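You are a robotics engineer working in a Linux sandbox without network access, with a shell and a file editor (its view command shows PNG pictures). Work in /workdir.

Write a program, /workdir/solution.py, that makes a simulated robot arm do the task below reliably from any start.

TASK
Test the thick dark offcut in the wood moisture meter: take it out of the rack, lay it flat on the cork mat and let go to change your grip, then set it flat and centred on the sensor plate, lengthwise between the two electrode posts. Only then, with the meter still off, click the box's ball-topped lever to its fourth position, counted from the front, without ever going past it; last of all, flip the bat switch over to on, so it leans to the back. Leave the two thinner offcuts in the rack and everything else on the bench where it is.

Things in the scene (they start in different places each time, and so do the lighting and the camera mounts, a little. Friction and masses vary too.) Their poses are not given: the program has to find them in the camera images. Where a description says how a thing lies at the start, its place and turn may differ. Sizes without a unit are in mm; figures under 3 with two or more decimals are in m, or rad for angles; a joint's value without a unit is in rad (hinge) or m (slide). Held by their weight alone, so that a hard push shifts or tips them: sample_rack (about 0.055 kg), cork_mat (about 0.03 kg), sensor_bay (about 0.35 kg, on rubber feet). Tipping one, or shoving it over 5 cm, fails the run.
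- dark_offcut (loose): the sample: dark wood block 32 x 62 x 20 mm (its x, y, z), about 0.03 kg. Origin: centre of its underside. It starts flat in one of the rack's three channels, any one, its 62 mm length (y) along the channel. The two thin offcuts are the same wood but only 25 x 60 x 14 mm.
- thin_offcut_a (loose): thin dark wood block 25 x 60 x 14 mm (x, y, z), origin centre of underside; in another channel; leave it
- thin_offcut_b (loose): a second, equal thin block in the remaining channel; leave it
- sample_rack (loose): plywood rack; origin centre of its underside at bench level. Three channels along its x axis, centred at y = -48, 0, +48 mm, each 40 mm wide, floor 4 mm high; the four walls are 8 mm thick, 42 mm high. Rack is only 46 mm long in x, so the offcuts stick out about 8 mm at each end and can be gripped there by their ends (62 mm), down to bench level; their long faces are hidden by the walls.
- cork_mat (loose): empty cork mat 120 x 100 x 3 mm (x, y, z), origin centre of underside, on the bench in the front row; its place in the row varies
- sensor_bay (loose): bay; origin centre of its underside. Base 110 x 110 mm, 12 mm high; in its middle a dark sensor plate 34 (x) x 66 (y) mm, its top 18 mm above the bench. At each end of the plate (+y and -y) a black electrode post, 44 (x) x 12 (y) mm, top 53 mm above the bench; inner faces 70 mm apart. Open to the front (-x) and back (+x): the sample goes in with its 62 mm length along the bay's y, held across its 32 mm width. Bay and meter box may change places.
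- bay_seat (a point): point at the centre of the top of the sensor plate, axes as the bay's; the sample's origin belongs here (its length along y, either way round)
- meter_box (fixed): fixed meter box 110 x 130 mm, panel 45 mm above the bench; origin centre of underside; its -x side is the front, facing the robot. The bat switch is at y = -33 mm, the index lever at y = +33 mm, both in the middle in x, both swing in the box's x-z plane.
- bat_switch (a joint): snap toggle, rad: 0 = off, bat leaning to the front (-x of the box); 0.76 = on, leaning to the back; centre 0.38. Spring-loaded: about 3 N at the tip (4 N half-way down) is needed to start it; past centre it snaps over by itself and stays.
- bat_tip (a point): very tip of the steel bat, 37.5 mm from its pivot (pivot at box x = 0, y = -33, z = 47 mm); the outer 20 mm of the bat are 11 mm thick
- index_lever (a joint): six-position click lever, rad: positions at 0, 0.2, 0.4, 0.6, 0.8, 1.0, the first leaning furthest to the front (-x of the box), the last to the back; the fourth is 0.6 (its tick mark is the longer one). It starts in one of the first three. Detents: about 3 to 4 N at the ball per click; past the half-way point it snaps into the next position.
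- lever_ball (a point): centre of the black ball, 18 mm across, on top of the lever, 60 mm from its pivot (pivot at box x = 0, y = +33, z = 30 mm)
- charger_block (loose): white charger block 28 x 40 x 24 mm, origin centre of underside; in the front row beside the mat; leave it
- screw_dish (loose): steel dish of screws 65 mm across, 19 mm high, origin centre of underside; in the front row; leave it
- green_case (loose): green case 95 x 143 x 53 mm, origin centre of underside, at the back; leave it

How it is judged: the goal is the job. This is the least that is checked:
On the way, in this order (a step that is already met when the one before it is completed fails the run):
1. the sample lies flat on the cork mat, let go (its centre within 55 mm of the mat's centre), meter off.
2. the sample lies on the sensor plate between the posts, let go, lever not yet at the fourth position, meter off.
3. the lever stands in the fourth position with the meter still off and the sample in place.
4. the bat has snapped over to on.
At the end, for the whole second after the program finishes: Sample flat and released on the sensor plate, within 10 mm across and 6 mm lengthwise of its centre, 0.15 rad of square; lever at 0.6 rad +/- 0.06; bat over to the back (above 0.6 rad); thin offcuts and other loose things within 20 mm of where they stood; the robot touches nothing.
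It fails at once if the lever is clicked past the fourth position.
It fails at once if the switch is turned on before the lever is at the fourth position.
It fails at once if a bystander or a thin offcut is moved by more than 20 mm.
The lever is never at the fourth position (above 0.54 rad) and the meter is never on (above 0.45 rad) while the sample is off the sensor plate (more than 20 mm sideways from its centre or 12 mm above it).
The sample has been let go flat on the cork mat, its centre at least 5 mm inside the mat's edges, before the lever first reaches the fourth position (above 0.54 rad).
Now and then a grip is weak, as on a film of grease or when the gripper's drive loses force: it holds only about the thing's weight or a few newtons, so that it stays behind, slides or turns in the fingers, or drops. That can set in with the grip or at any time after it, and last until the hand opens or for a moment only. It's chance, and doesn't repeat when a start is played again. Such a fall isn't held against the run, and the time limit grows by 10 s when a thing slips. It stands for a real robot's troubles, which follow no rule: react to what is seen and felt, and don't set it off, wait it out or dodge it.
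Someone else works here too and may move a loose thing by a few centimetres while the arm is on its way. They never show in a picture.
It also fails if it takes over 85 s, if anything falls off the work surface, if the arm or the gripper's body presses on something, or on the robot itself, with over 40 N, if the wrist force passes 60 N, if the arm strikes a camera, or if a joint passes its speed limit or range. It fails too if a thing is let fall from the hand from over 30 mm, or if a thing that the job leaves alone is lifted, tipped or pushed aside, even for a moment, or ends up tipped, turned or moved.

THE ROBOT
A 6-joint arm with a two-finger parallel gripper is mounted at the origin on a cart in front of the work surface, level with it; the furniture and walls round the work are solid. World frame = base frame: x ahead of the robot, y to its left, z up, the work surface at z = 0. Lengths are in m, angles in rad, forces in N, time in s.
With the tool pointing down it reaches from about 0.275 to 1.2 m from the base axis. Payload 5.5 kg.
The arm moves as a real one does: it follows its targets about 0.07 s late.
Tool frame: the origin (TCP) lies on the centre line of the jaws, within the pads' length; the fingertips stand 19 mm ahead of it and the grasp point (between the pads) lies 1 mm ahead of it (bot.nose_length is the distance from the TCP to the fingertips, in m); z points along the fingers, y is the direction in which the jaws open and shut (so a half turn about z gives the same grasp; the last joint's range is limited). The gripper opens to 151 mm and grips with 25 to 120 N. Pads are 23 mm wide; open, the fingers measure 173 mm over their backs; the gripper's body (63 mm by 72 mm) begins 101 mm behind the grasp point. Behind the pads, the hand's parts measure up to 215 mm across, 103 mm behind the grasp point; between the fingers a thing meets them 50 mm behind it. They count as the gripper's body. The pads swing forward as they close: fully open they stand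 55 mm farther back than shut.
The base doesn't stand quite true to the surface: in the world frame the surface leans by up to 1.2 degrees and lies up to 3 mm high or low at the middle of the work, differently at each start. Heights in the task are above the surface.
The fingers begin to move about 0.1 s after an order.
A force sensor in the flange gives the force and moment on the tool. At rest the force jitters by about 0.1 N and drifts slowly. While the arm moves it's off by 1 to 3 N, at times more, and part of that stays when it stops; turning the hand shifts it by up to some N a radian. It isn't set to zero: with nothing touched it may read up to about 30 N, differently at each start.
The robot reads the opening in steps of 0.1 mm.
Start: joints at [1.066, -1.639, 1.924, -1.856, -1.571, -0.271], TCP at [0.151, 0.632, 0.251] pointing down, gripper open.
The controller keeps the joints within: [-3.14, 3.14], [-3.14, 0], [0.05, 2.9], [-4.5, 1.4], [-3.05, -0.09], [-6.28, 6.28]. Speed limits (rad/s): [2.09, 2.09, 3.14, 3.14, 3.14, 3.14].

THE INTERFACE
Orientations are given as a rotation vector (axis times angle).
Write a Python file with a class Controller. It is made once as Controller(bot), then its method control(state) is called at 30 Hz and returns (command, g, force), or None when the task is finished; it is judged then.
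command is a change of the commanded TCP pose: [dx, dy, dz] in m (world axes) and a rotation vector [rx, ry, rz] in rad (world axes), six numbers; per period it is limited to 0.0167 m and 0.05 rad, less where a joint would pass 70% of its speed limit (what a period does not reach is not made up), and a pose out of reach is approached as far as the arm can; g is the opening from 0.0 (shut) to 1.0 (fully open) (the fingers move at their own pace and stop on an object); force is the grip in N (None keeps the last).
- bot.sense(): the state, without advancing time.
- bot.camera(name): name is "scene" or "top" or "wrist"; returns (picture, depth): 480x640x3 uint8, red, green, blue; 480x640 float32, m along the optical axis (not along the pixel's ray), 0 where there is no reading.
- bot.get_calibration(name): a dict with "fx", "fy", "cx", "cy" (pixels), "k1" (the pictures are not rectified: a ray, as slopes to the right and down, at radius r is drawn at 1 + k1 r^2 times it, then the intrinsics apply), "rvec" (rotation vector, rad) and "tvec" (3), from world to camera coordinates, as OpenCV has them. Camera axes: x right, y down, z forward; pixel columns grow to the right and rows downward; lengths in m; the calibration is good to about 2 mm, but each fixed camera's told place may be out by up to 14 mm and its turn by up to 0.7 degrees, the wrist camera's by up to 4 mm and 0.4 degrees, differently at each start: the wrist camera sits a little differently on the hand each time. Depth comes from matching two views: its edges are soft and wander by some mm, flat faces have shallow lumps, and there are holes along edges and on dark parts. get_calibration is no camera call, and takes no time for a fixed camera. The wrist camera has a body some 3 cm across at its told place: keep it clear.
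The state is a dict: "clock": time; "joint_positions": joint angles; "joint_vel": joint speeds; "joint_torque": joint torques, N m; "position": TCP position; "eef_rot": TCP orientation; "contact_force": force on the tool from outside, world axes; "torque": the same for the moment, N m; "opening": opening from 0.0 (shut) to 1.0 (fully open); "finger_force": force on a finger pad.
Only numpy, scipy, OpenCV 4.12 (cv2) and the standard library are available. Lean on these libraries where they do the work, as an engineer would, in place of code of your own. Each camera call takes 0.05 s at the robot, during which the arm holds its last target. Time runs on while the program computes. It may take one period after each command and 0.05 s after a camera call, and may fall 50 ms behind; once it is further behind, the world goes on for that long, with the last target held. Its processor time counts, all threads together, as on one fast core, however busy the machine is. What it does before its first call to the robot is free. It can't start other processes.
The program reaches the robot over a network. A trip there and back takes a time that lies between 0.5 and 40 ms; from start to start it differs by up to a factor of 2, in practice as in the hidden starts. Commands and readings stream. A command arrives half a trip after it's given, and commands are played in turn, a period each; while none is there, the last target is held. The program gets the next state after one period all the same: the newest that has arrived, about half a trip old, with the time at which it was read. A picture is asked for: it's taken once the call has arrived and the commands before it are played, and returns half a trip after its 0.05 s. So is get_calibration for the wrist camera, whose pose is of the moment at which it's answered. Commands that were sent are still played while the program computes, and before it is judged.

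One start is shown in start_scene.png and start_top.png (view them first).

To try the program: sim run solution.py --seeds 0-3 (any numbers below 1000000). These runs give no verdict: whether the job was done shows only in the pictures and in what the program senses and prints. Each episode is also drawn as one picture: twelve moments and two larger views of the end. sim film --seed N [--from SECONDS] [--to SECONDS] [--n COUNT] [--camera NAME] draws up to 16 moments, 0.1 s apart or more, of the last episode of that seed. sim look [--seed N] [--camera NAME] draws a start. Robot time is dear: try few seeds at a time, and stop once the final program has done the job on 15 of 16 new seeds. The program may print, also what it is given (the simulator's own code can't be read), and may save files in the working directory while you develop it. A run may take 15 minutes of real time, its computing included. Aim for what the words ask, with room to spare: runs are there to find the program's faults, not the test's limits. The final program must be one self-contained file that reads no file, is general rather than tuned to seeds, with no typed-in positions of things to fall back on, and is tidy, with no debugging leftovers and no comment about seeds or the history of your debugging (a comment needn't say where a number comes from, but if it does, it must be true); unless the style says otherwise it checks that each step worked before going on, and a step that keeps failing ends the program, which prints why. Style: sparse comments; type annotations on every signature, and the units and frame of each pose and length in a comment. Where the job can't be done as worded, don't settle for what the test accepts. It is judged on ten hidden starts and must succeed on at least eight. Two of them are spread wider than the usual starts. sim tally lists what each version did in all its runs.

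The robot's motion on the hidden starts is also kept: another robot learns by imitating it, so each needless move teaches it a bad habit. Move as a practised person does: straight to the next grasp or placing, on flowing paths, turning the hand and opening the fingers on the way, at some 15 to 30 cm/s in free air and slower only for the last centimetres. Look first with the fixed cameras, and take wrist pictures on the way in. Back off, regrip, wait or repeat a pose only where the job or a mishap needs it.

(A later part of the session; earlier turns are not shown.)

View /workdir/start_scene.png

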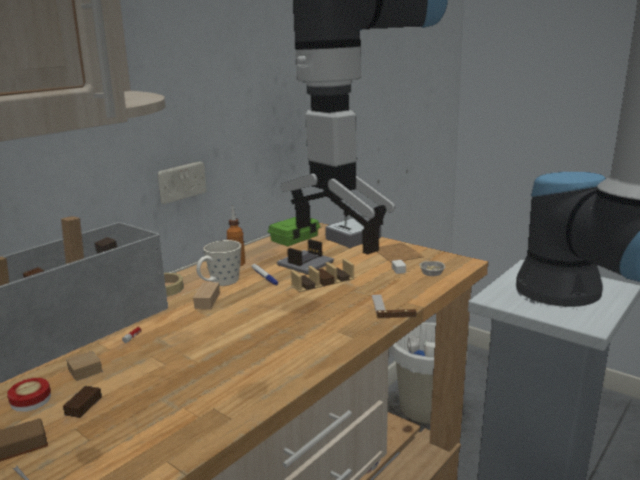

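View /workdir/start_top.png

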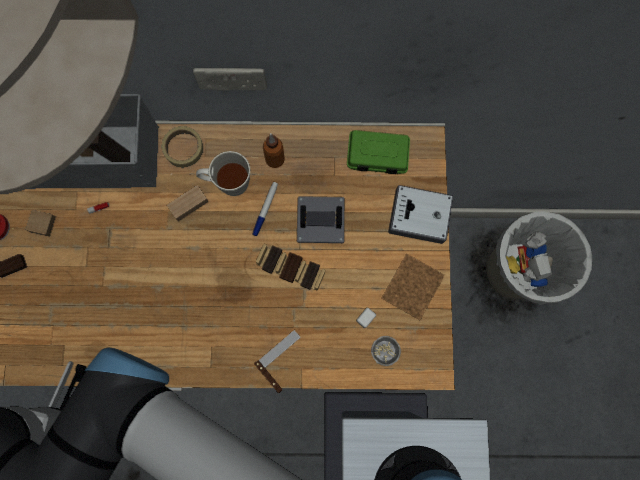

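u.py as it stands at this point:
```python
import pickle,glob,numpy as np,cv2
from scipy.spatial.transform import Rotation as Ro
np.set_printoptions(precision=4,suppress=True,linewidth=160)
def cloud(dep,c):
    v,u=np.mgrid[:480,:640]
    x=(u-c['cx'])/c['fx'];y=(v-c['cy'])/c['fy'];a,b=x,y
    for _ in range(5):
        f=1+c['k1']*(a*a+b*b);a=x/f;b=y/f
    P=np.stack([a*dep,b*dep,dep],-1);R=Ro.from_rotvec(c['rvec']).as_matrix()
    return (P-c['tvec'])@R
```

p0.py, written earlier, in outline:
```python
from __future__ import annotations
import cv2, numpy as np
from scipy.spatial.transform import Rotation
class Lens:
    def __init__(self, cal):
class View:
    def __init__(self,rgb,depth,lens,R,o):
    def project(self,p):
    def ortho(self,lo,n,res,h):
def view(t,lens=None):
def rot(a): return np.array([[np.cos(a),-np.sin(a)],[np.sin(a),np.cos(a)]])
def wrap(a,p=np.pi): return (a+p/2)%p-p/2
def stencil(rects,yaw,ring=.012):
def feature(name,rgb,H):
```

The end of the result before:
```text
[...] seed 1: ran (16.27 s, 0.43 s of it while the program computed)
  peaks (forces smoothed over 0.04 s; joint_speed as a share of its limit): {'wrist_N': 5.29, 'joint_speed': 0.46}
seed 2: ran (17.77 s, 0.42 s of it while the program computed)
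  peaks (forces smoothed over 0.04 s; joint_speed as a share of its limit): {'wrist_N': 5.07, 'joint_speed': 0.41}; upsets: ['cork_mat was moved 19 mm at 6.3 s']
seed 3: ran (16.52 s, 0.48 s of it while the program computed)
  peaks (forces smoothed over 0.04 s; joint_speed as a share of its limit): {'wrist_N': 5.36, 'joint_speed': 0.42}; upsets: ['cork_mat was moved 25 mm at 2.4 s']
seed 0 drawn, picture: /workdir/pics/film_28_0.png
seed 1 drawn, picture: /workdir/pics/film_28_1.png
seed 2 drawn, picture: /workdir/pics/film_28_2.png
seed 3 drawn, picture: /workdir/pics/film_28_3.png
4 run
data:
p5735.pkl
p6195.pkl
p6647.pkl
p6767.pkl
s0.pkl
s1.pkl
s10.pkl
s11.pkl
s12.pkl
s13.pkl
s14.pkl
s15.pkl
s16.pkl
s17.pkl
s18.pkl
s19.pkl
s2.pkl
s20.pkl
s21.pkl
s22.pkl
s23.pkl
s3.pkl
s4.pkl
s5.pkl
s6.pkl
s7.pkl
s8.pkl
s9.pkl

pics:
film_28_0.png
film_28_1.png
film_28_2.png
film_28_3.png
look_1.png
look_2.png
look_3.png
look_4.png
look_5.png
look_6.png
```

```bash
cd /workdir; python3 -c "
from u import *
pics,log,o=pickle.load(open('data/p6767.pkl','rb'))
I=[]
for tag,(im,dep,c),a,b,e in pics:
    R=Ro.from_rotvec(c['rvec']).as_matrix();T=Ro.from_rotvec(b['eef_rot']).as_matrix()
    print(tag,a['clock'],b['clock']-a['clock'],e['clock']-b['clock'],a['position'],b['position'],e['position'],-R.T@c['tvec']-T@[0.0831,-0.017,-0.2043],b['opening'])
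    if tag not in('mv','start'):I.append(im[...,::-1])
I.append(I[0]*0)
cv2.imwrite('m0.png',np.vstack([np.hstack(I[r*3:r*3+3]) for r in range(3)]))
for st,p,g in log[:130:3]:print(round(st['clock'],3),st['position'],(st['position']-p[:3])*1000,st['contact_force'],g,round(st['opening'],3))
"
```

View /workdir/m0.png

View /workdir/pics/film_28_0.png

```text
start 0.5 0.07499999999999996 0.025000000000000022 [0.1506 0.6323 0.251 ] [0.1506 0.6323 0.251 ] [0.1506 0.6323 0.251 ] [0.1506 0.6323 0.251 ] 1.0001591511936339
mv 2.1667 0.07499999999999973 0.025000000000000355 [0.3241 0.4059 0.1703] [0.3349 0.3916 0.1652] [0.3363 0.3895 0.1643] [0.3365 0.3895 0.1642] 0.5798938992042441
rack 3.3333 0.07500000000000018 0.033399999999999874 [0.389 0.321 0.14 ] [0.389 0.321 0.14 ] [0.389 0.321 0.14 ] [0.389 0.321 0.14 ] 0.5798938992042441
mv 3.775 0.08329999999999993 0.025000000000000355 [0.3894 0.3212 0.1129] [0.3886 0.3208 0.0984] [0.3882 0.3207 0.0966] [0.3884 0.3208 0.0969] 0.5798938992042441
rack 4.3167 0.08330000000000037 0.024999999999999467 [0.389 0.321 0.085] [0.389 0.321 0.085] [0.389 0.321 0.085] [0.389 0.321 0.085] 0.5798938992042441
mv 5.9917 0.08330000000000037 0.024999999999999467 [0.4089 0.1288 0.1401] [0.4109 0.109  0.1401] [0.4112 0.1069 0.1401] [0.4108 0.1074 0.14  ] 0.4103448275862069
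mat 6.9 0.08329999999999949 0.025000000000000355 [0.417 0.049 0.14 ] [0.417 0.049 0.14 ] [0.417 0.049 0.14 ] [0.417 0.049 0.14 ] 0.4103448275862069
mat 7.775 0.07499999999999929 0.025000000000000355 [0.417 0.049 0.075] [0.417 0.049 0.075] [0.417 0.049 0.075] [0.417 0.049 0.075] 0.4103448275862069
bay 9.8417 0.07500000000000107 0.025000000000000355 [ 0.609 -0.027  0.14 ] [ 0.609 -0.027  0.14 ] [ 0.609 -0.027  0.14 ] [ 0.609 -0.027  0.14 ] 0.21013262599469498
bay 10.7083 0.07500000000000107 0.03340000000000032 [ 0.609 -0.027  0.1  ] [ 0.609 -0.027  0.1  ] [ 0.609 -0.027  0.1  ] [ 0.609 -0.027  0.1  ] 0.21013262599469498
box 12.9167 0.08329999999999949 0.025000000000000355 [0.657 0.197 0.15 ] [0.657 0.197 0.15 ] [0.657 0.197 0.15 ] [0.657 0.197 0.15 ] -0.0
box 15.525 0.08329999999999949 0.025000000000000355 [0.617 0.197 0.15 ] [0.617 0.197 0.15 ] [0.617 0.197 0.15 ] [0.617 0.197 0.15 ] -0.0
0.0 [0.1506 0.6323 0.251 ] [150.5984 632.3256 251.0073] [  9.7768  18.7081 -31.3308] 1.0 1.0
0.7 [0.1506 0.6323 0.251 ] [-0.1441  0.2136  0.0829] [  9.4834  18.6403 -31.2297] 0.58 1.0
0.8 [0.1509 0.6319 0.2509] [-0.9333  1.2628  0.4704] [  9.2726  19.4116 -31.05  ] 0.58 0.953
0.9 [0.1523 0.6302 0.2503] [-2.3139  3.0711  1.1136] [  9.2169  19.3708 -31.3364] 0.58 0.867
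1.0 [0.1553 0.6262 0.2489] [-4.0772  5.3828  1.9406] [  9.224   19.7645 -31.7668] 0.58 0.758
1.1 [0.1605 0.6195 0.2464] [-6.0532  7.9764  2.8651] [  9.1521  19.6884 -31.5376] 0.58 0.629
1.2 [0.1681 0.6096 0.2429] [-8.089  10.6309  3.8011] [  9.9736  20.3334 -31.6926] 0.58 0.58
1.3 [0.1781 0.5965 0.2383] [-10.0428  13.2309   4.7521] [  8.3894  19.5238 -31.2763] 0.58 0.58
1.4 [0.1905 0.5804 0.2325] [-11.8255  15.5778   5.592 ] [  9.4506  20.8876 -31.608 ] 0.58 0.58
1.5 [0.205  0.5615 0.2258] [-13.3368  17.5632   6.3037] [  9.7132  20.5766 -31.347 ] 0.58 0.58
1.6 [0.2212 0.5403 0.2182] [-14.507   19.1037   6.8553] [ 10.0047  20.3422 -31.5023] 0.58 0.58
1.7 [0.2388 0.5173 0.21  ] [-15.2846  20.1241   7.2189] [  9.9866  18.9465 -31.441 ] 0.58 0.58
1.8 [0.2573 0.4931 0.2014] [-15.6391  20.58     7.3776] [  9.9082  18.9562 -31.7246] 0.58 0.58
1.9 [0.2761 0.4685 0.1926] [-15.5527  20.4496   7.3236] [ 11.1727  18.2616 -31.4176] 0.58 0.58
2.0 [0.2948 0.4441 0.1839] [-15.0232  19.739    7.0585] [ 10.6774  18.4623 -31.4846] 0.58 0.58
2.1 [0.3127 0.4207 0.1756] [-14.0805  18.4839   6.6001] [ 10.8522  18.2173 -31.0515] 0.58 0.58
2.3 [0.3371 0.3884 0.1638] [-5.1243  6.2883  2.0398] [ 11.7467  17.9412 -32.0487] 0.58 0.58
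2.4 [0.3449 0.379  0.1609] [-10.7858  14.4945   5.3633] [ 10.7703  19.6053 -31.6047] 0.58 0.58
2.5 [0.3576 0.3621 0.1547] [-9.3332 12.2775  4.3865] [ 11.4698  17.8995 -31.9926] 0.58 0.58
2.6 [0.3684 0.3479 0.1495] [-7.2883  9.499   3.358 ] [ 11.6366  17.263  -31.9426] 0.58 0.58
2.7 [0.3768 0.3369 0.1456] [-5.2409  6.7992  2.3931] [ 11.9039  18.2432 -32.4959] 0.58 0.58
2.8 [0.3828 0.329  0.1428] [-3.3324  4.2997  1.5036] [ 12.5486  17.5091 -32.2354] 0.58 0.58
2.9 [0.3865 0.3242 0.1411] [-1.7107  2.1771  0.7486] [ 12.5737  17.6143 -31.5293] 0.58 0.58
3.0 [0.3884 0.3217 0.1402] [-0.5445  0.6659  0.2164] [ 11.9228  17.5649 -31.7348] 0.58 0.58
3.1 [0.389 0.321 0.14 ] [-0.0283  0.0125 -0.0084] [ 12.4636  18.5897 -31.7772] 0.58 0.58
3.2 [0.389 0.321 0.14 ] [ 0.0123 -0.0222 -0.0092] [ 12.1139  18.2078 -31.7293] 0.58 0.58
3.3 [0.389 0.321 0.14 ] [ 0.0058 -0.0042 -0.0009] [ 12.2568  18.381  -31.8204] 0.58 0.58
3.508 [0.389 0.321 0.14 ] [0.006  0.0094 1.05  ] [ 12.2352  18.4003 -31.8143] 0.58 0.58
3.608 [0.3893 0.3211 0.1378] [0.3073 0.1241 9.3116] [ 11.5762  18.1801 -30.4208] 0.58 0.58
3.708 [0.3896 0.3212 0.1258] [ 0.5802  0.2328 16.7159] [ 12.0005  17.5107 -29.6281] 0.58 0.58
3.917 [0.3882 0.3207 0.0959] [-0.8208 -0.3144  4.1818] [ 11.6746  18.3512 -32.9579] 0.58 0.58
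4.017 [0.3893 0.3211 0.0904] [0.3304 0.1272 5.2535] [ 11.6275  19.2443 -31.7099] 0.58 0.58
4.117 [0.3886 0.3209 0.085 ] [-0.3534 -0.1369 -0.0235] [ 12.0494  17.53   -32.364 ] 0.58 0.58
4.217 [0.3889 0.321  0.0848] [-0.1226 -0.0465 -0.1616] [ 12.4651  18.2854 -31.0555] 0.58 0.58
4.317 [0.389 0.321 0.085] [-0.0161  0.0002 -0.03  ] [ 12.2052  18.3167 -31.4909] 0.58 0.58
4.525 [0.3889 0.321  0.0851] [-0.09   -0.0314 -3.0432] [ 12.0354  18.2363 -32.1858] 0.41 0.58
4.625 [0.3885 0.3208 0.0899] [ -0.4567  -0.1823 -12.5351] [ 11.9127  17.5145 -34.3472] 0.41 0.511
4.725 [0.3885 0.3208 0.1053] [ -0.4748  -0.1871 -17.2138] [ 11.622   18.1751 -33.194 ] 0.41 0.414
4.825 [0.3891 0.321  0.1252] [  0.0531   0.0315 -11.6594] [ 11.9811  18.2295 -30.9473] 0.41 0.41
4.925 [0.3895 0.3212 0.138 ] [ 0.5244  0.2137 -1.9901] [ 12.0666  18.5598 -29.42  ] 0.41 0.41
5.025 [0.3894 0.3211 0.1405] [0.3242 0.7308 0.4695] [ 11.3845  18.2089 -31.6658] 0.41 0.41
5.125 [0.3892 0.3199 0.1401] [-0.262   3.2919  0.139 ] [ 10.9158  18.5602 -32.056 ] 0.41 0.41
5.225 [0.3896 0.3153 0.14  ] [-0.7902  7.5951  0.0238] [ 12.2912  19.0342 -31.3933] 0.41 0.41
5.325 [0.3906 0.3055 0.14  ] [-1.2895 12.6214  0.0106] [ 10.9214  19.8203 -32.5648] 0.41 0.41
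```

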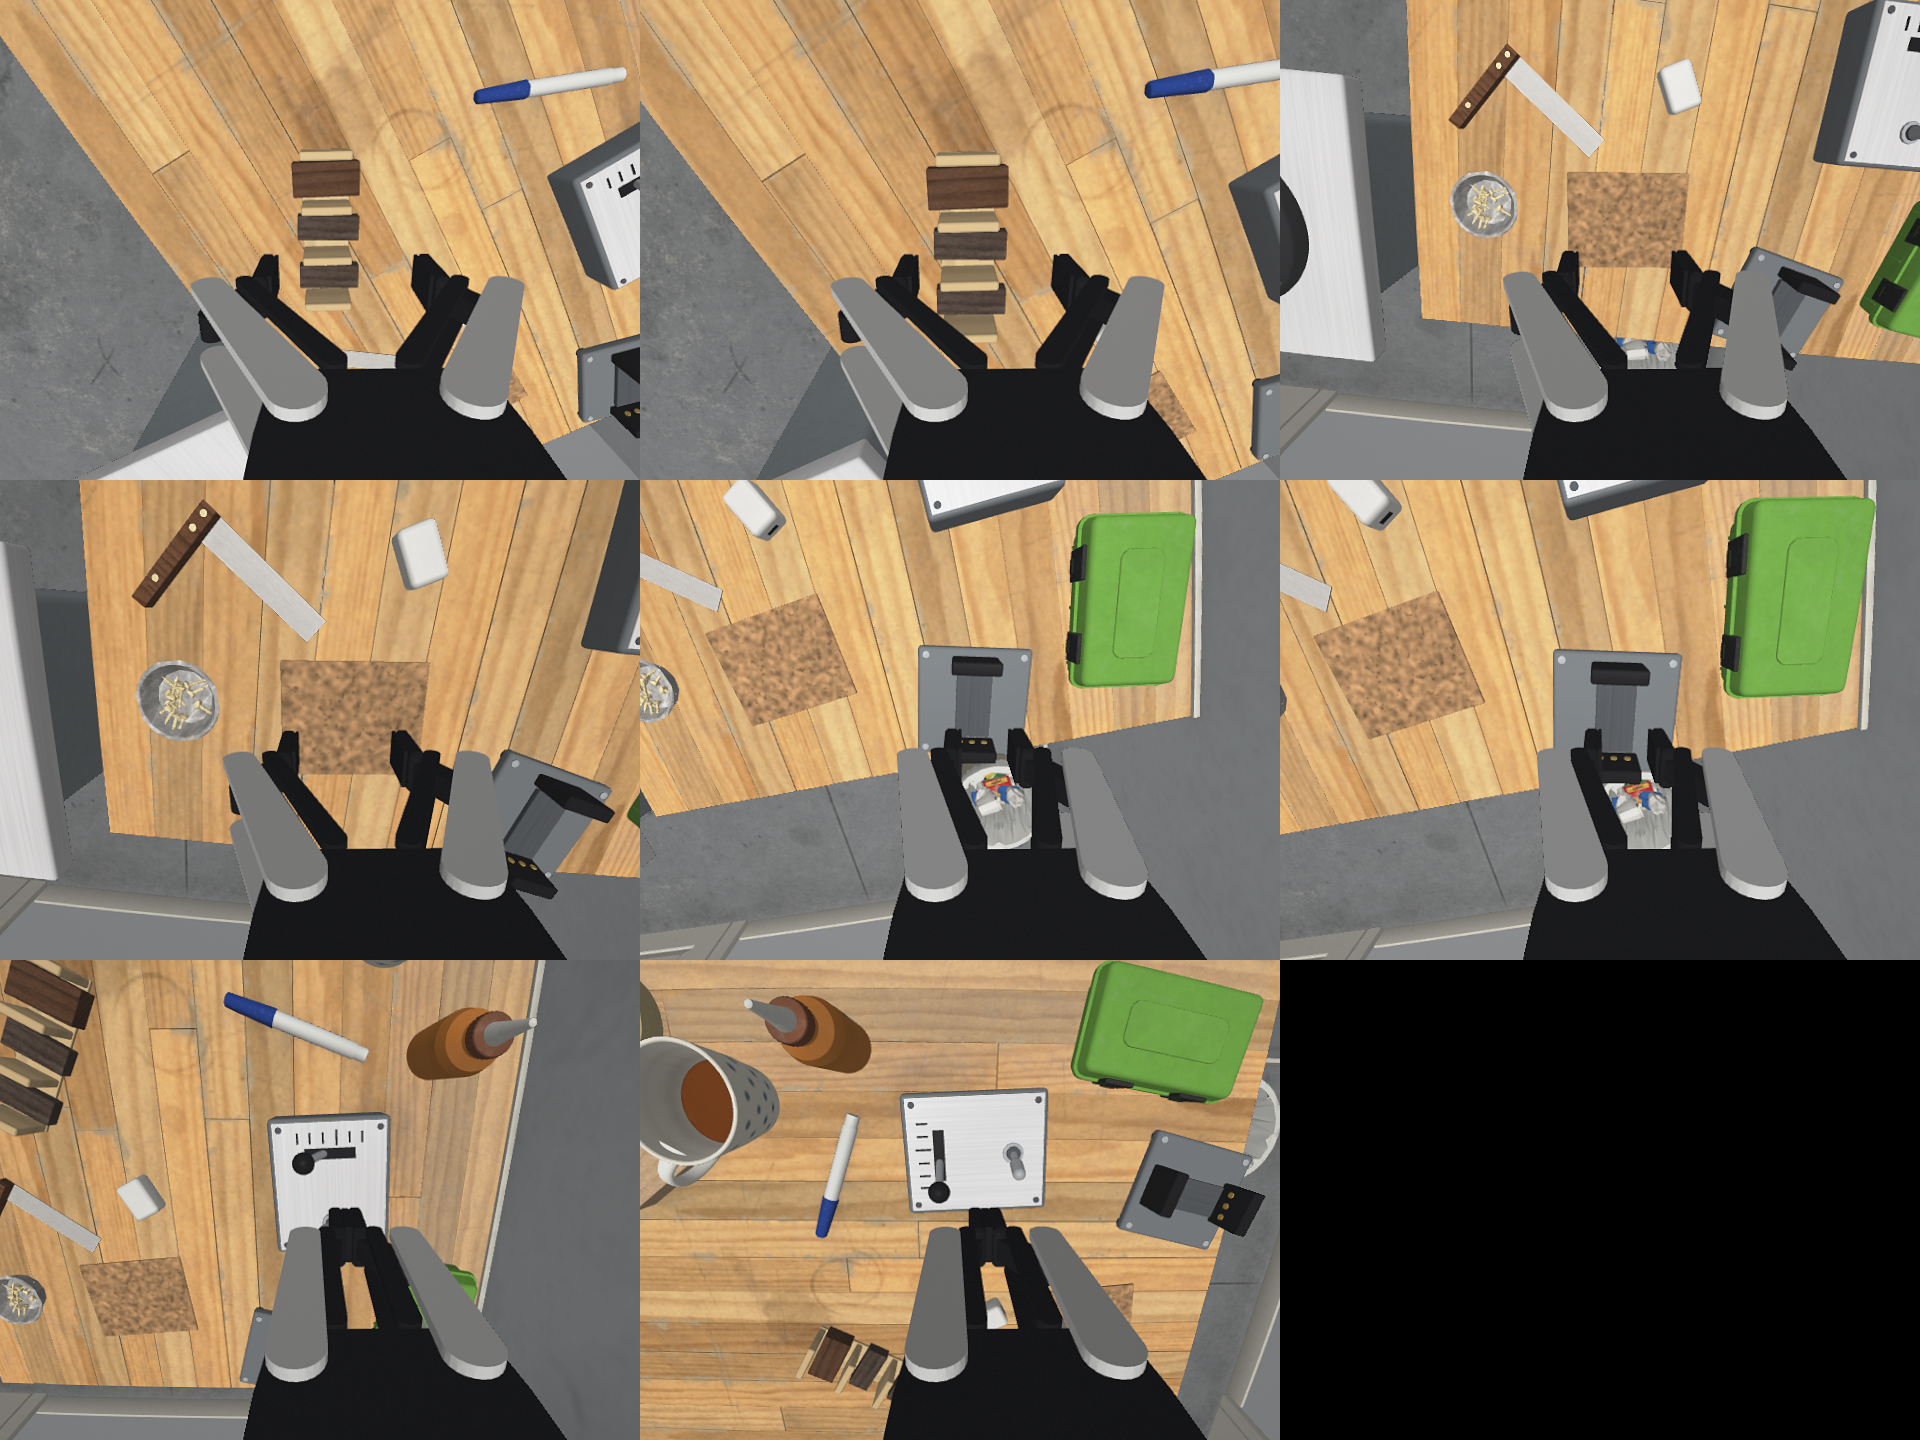

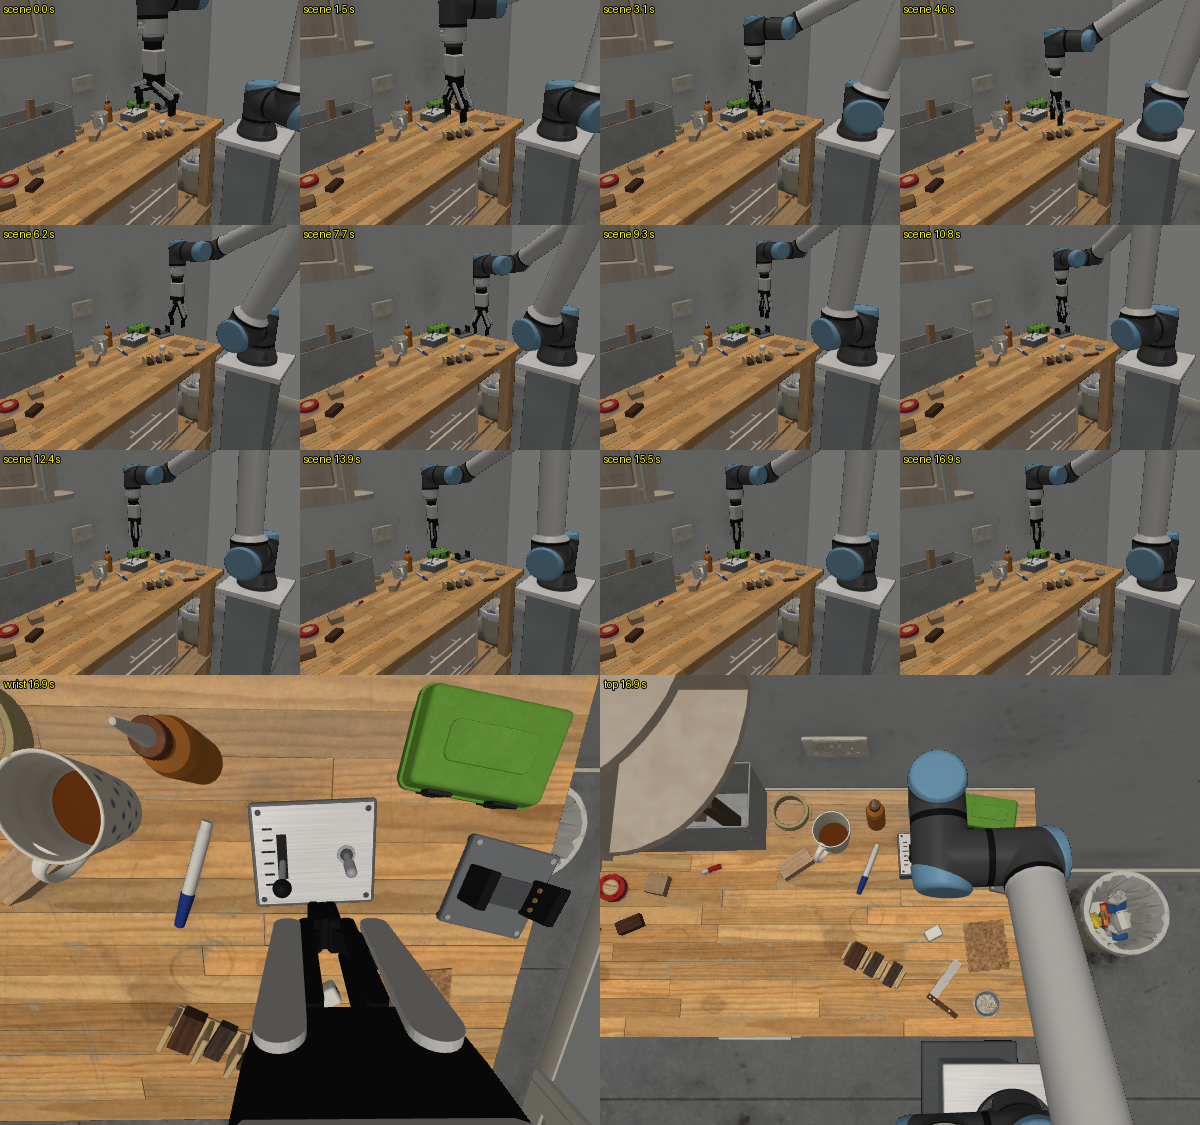

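```bash
cd /workdir; python3 -c "
from u import *
from p0 import *
pics,log,o=pickle.load(open('data/p6767.pkl','rb'))
I=[]
for i in (0,2,6,8,10):
    tag,(im,dep,c),a,b,e=pics[i]
    T=Ro.from_rotvec(b['eef_rot']).as_matrix();P=((cloud(dep,c)-b['position'])@T)[dep>0];P=P[P[:,2]<.035]
    col=[]
    for ax in (1,0):
        o=np.full((450,660,3),255,'u1')
        for k in range(-110,111,10):cv2.line(o,(330+3*k,0),(330+3*k,450),(200,200,200) if k else (0,0,255));cv2.line(o,(0,350+3*k),(660,350+3*k),(200,200,200) if k else (0,0,255))
        u=(P[:,ax]*3000+330).astype(int);v=(P[:,2]*3000+350).astype(int);k=(u>=0)&(u<660)&(v>=0)&(v<450);o[v[k],u[k]]=0
        cv2.putText(o,'%.0f'%(b['opening']*151),(5,440),0,1,(255,0,0));col.append(o)
    I.append(np.hstack(col))
cv2.imwrite('m0.png',np.vstack(I))
for f in glob.glob('data/p*.pkl'):
  pics,log,o=pickle.load(open(f,'rb'))
  print(f,[ (t,np.round(1000*(view(r).plane@[*b['position'][:2],1]),1)) for t,r,a,b,e in pics[1:]])
  t,r,a,b,e=pics[3];print(a['position'][2],b['position'][2],e['position'][2],a['clock'],b['clock'],e['clock'])
  print([view(r).plane[:2] for t,r,a,b,e in pics[2:10:2]])
"
```

View /workdir/m0.png

```text
data/p6195.pkl [('mv', np.float64(-2.8)), ('rack', np.float64(-0.1)), ('mv', np.float64(-11.6)), ('rack', np.float64(-0.3)), ('mv', np.float64(-2.7)), ('mat', np.float64(-3.5)), ('mat', np.float64(-3.7)), ('bay', np.float64(-0.5)), ('bay', np.float64(-0.7)), ('box', np.float64(-2.5)), ('box', np.float64(-3.0))]
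0.11463663559874573 0.09921873071864115 0.09660365674878875 4.075 4.1583 4.1917
[array([0.0056, 0.0133]), array([0.005 , 0.0132]), array([0.0056, 0.0102]), array([0.0062, 0.0137])]
data/p5735.pkl [('mv', np.float64(-1.7)), ('rack', np.float64(3.2)), ('mv', np.float64(-8.3)), ('rack', np.float64(3.1)), ('mv', np.float64(2.6)), ('mat', np.float64(2.5)), ('mat', np.float64(2.3)), ('bay', np.float64(-0.6)), ('bay', np.float64(-0.7)), ('box', np.float64(0.3)), ('box', np.float64(0.8))]
0.11465696169146603 0.09924529147347858 0.09662115158763539 3.2667 3.35 3.3833
[array([-0.0182, -0.0041]), array([-0.018 , -0.0043]), array([-0.0202, -0.0032]), array([-0.0202,  0.0007])]
data/p6767.pkl [('mv', np.float64(0.8)), ('rack', np.float64(4.0)), ('mv', np.float64(-7.0)), ('rack', np.float64(4.1)), ('mv', np.float64(2.0)), ('mat', np.float64(1.2)), ('mat', np.float64(1.2)), ('bay', np.float64(0.6)), ('bay', np.float64(0.7)), ('box', np.float64(3.1)), ('box', np.float64(2.9))]
0.1129436664063997 0.09835525295376435 0.0966310764504542 3.775 3.8583 3.8833
[array([-0.007 ,  0.0132]), array([-0.0073,  0.0132]), array([-0.0078,  0.008 ]), array([-0.0071,  0.0104])]
data/p6647.pkl [('mv', np.float64(-7.4)), ('rack', np.float64(-1.4)), ('mv', np.float64(-12.5)), ('rack', np.float64(-1.4)), ('mv', np.float64(-1.9)), ('mat', np.float64(-1.8)), ('mat', np.float64(-1.8)), ('bay', np.float64(-1.3)), ('bay', np.float64(-1.3)), ('box', np.float64(1.8)), ('box', np.float64(0.7))]
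0.11298487530448505 0.09933045987484107 0.09700839790558378 3.4583 3.5333 3.5583
[array([0.0159, 0.0026]), array([0.0158, 0.0026]), array([0.0164, 0.0029]), array([0.0159, 0.0058])]
```

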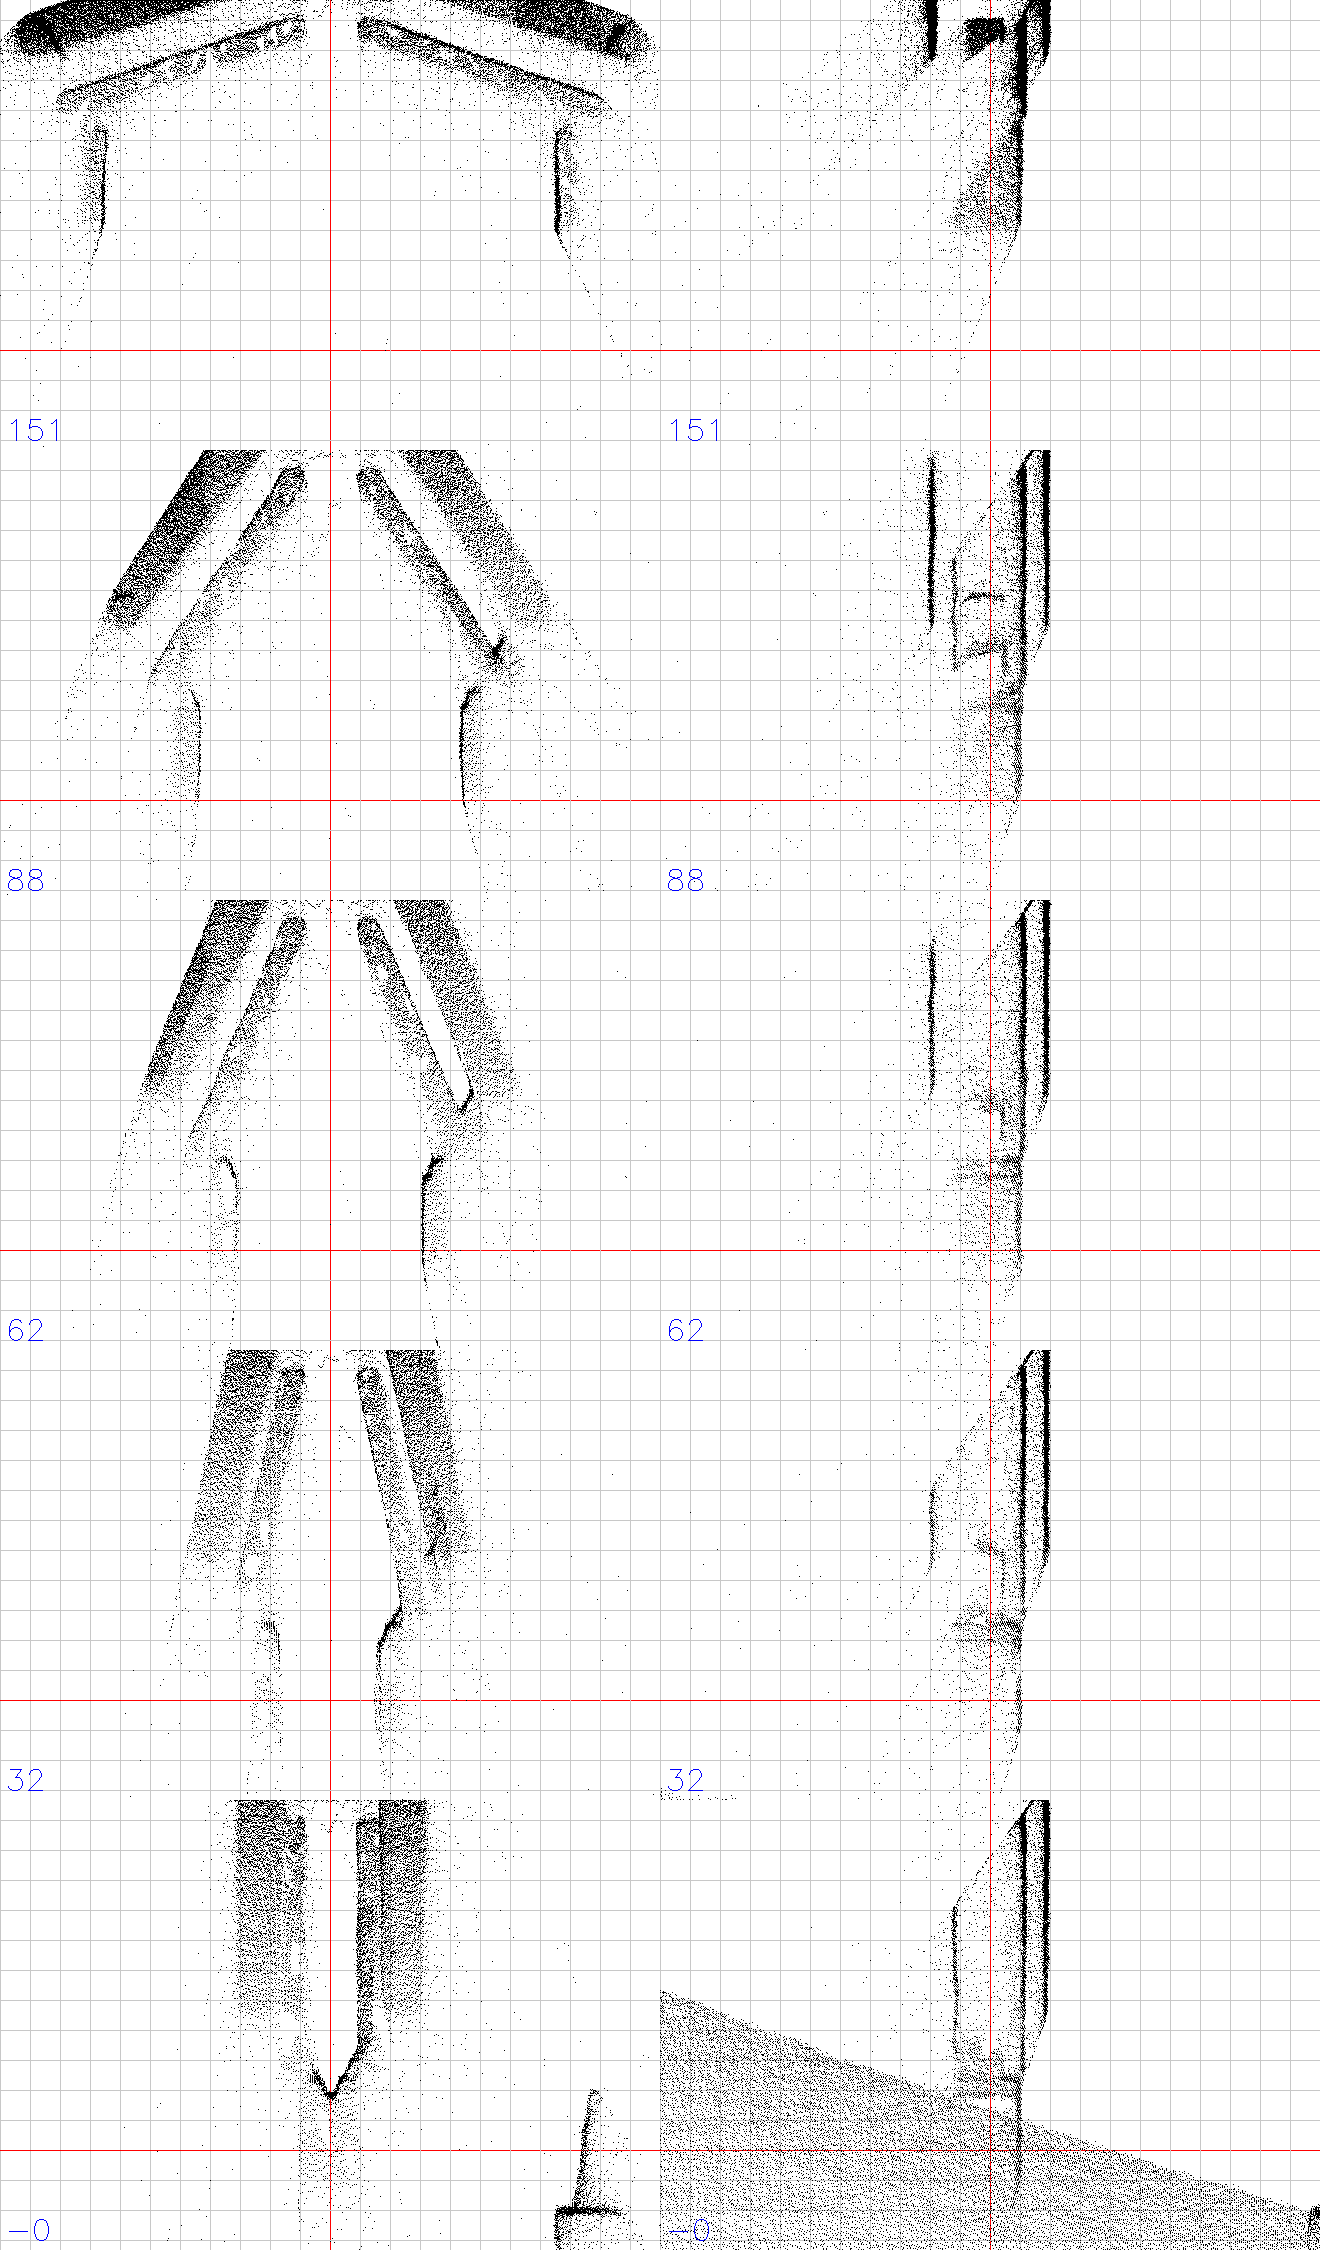

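```bash
cd /workdir; python3 -c "
from u import *
I=[]
for s in range(12):
    im=pickle.load(open(f'data/s{s}.pkl','rb'))['wrist'][0][...,::-1]
    I.append(cv2.resize(np.hstack([im[255:330,165:230],im[255:330,470:535]]),None,fx=4,fy=4,interpolation=0))
cv2.imwrite('m0.png',np.vstack([np.hstack(I[r*3:r*3+3]) for r in range(4)]))
I=[]
for f in glob.glob('data/p*.pkl'):
  pics,log,o=pickle.load(open(f,'rb'))
  I.append(np.hstack([cv2.resize(pics[i][1][0][110:320,230:440,::-1],None,fx=2.2,fy=2.2) for i in(4,9,10,11)]))
cv2.imwrite('m1.png',np.vstack(I))
"
```

View /workdir/m0.png

View /workdir/m1.png

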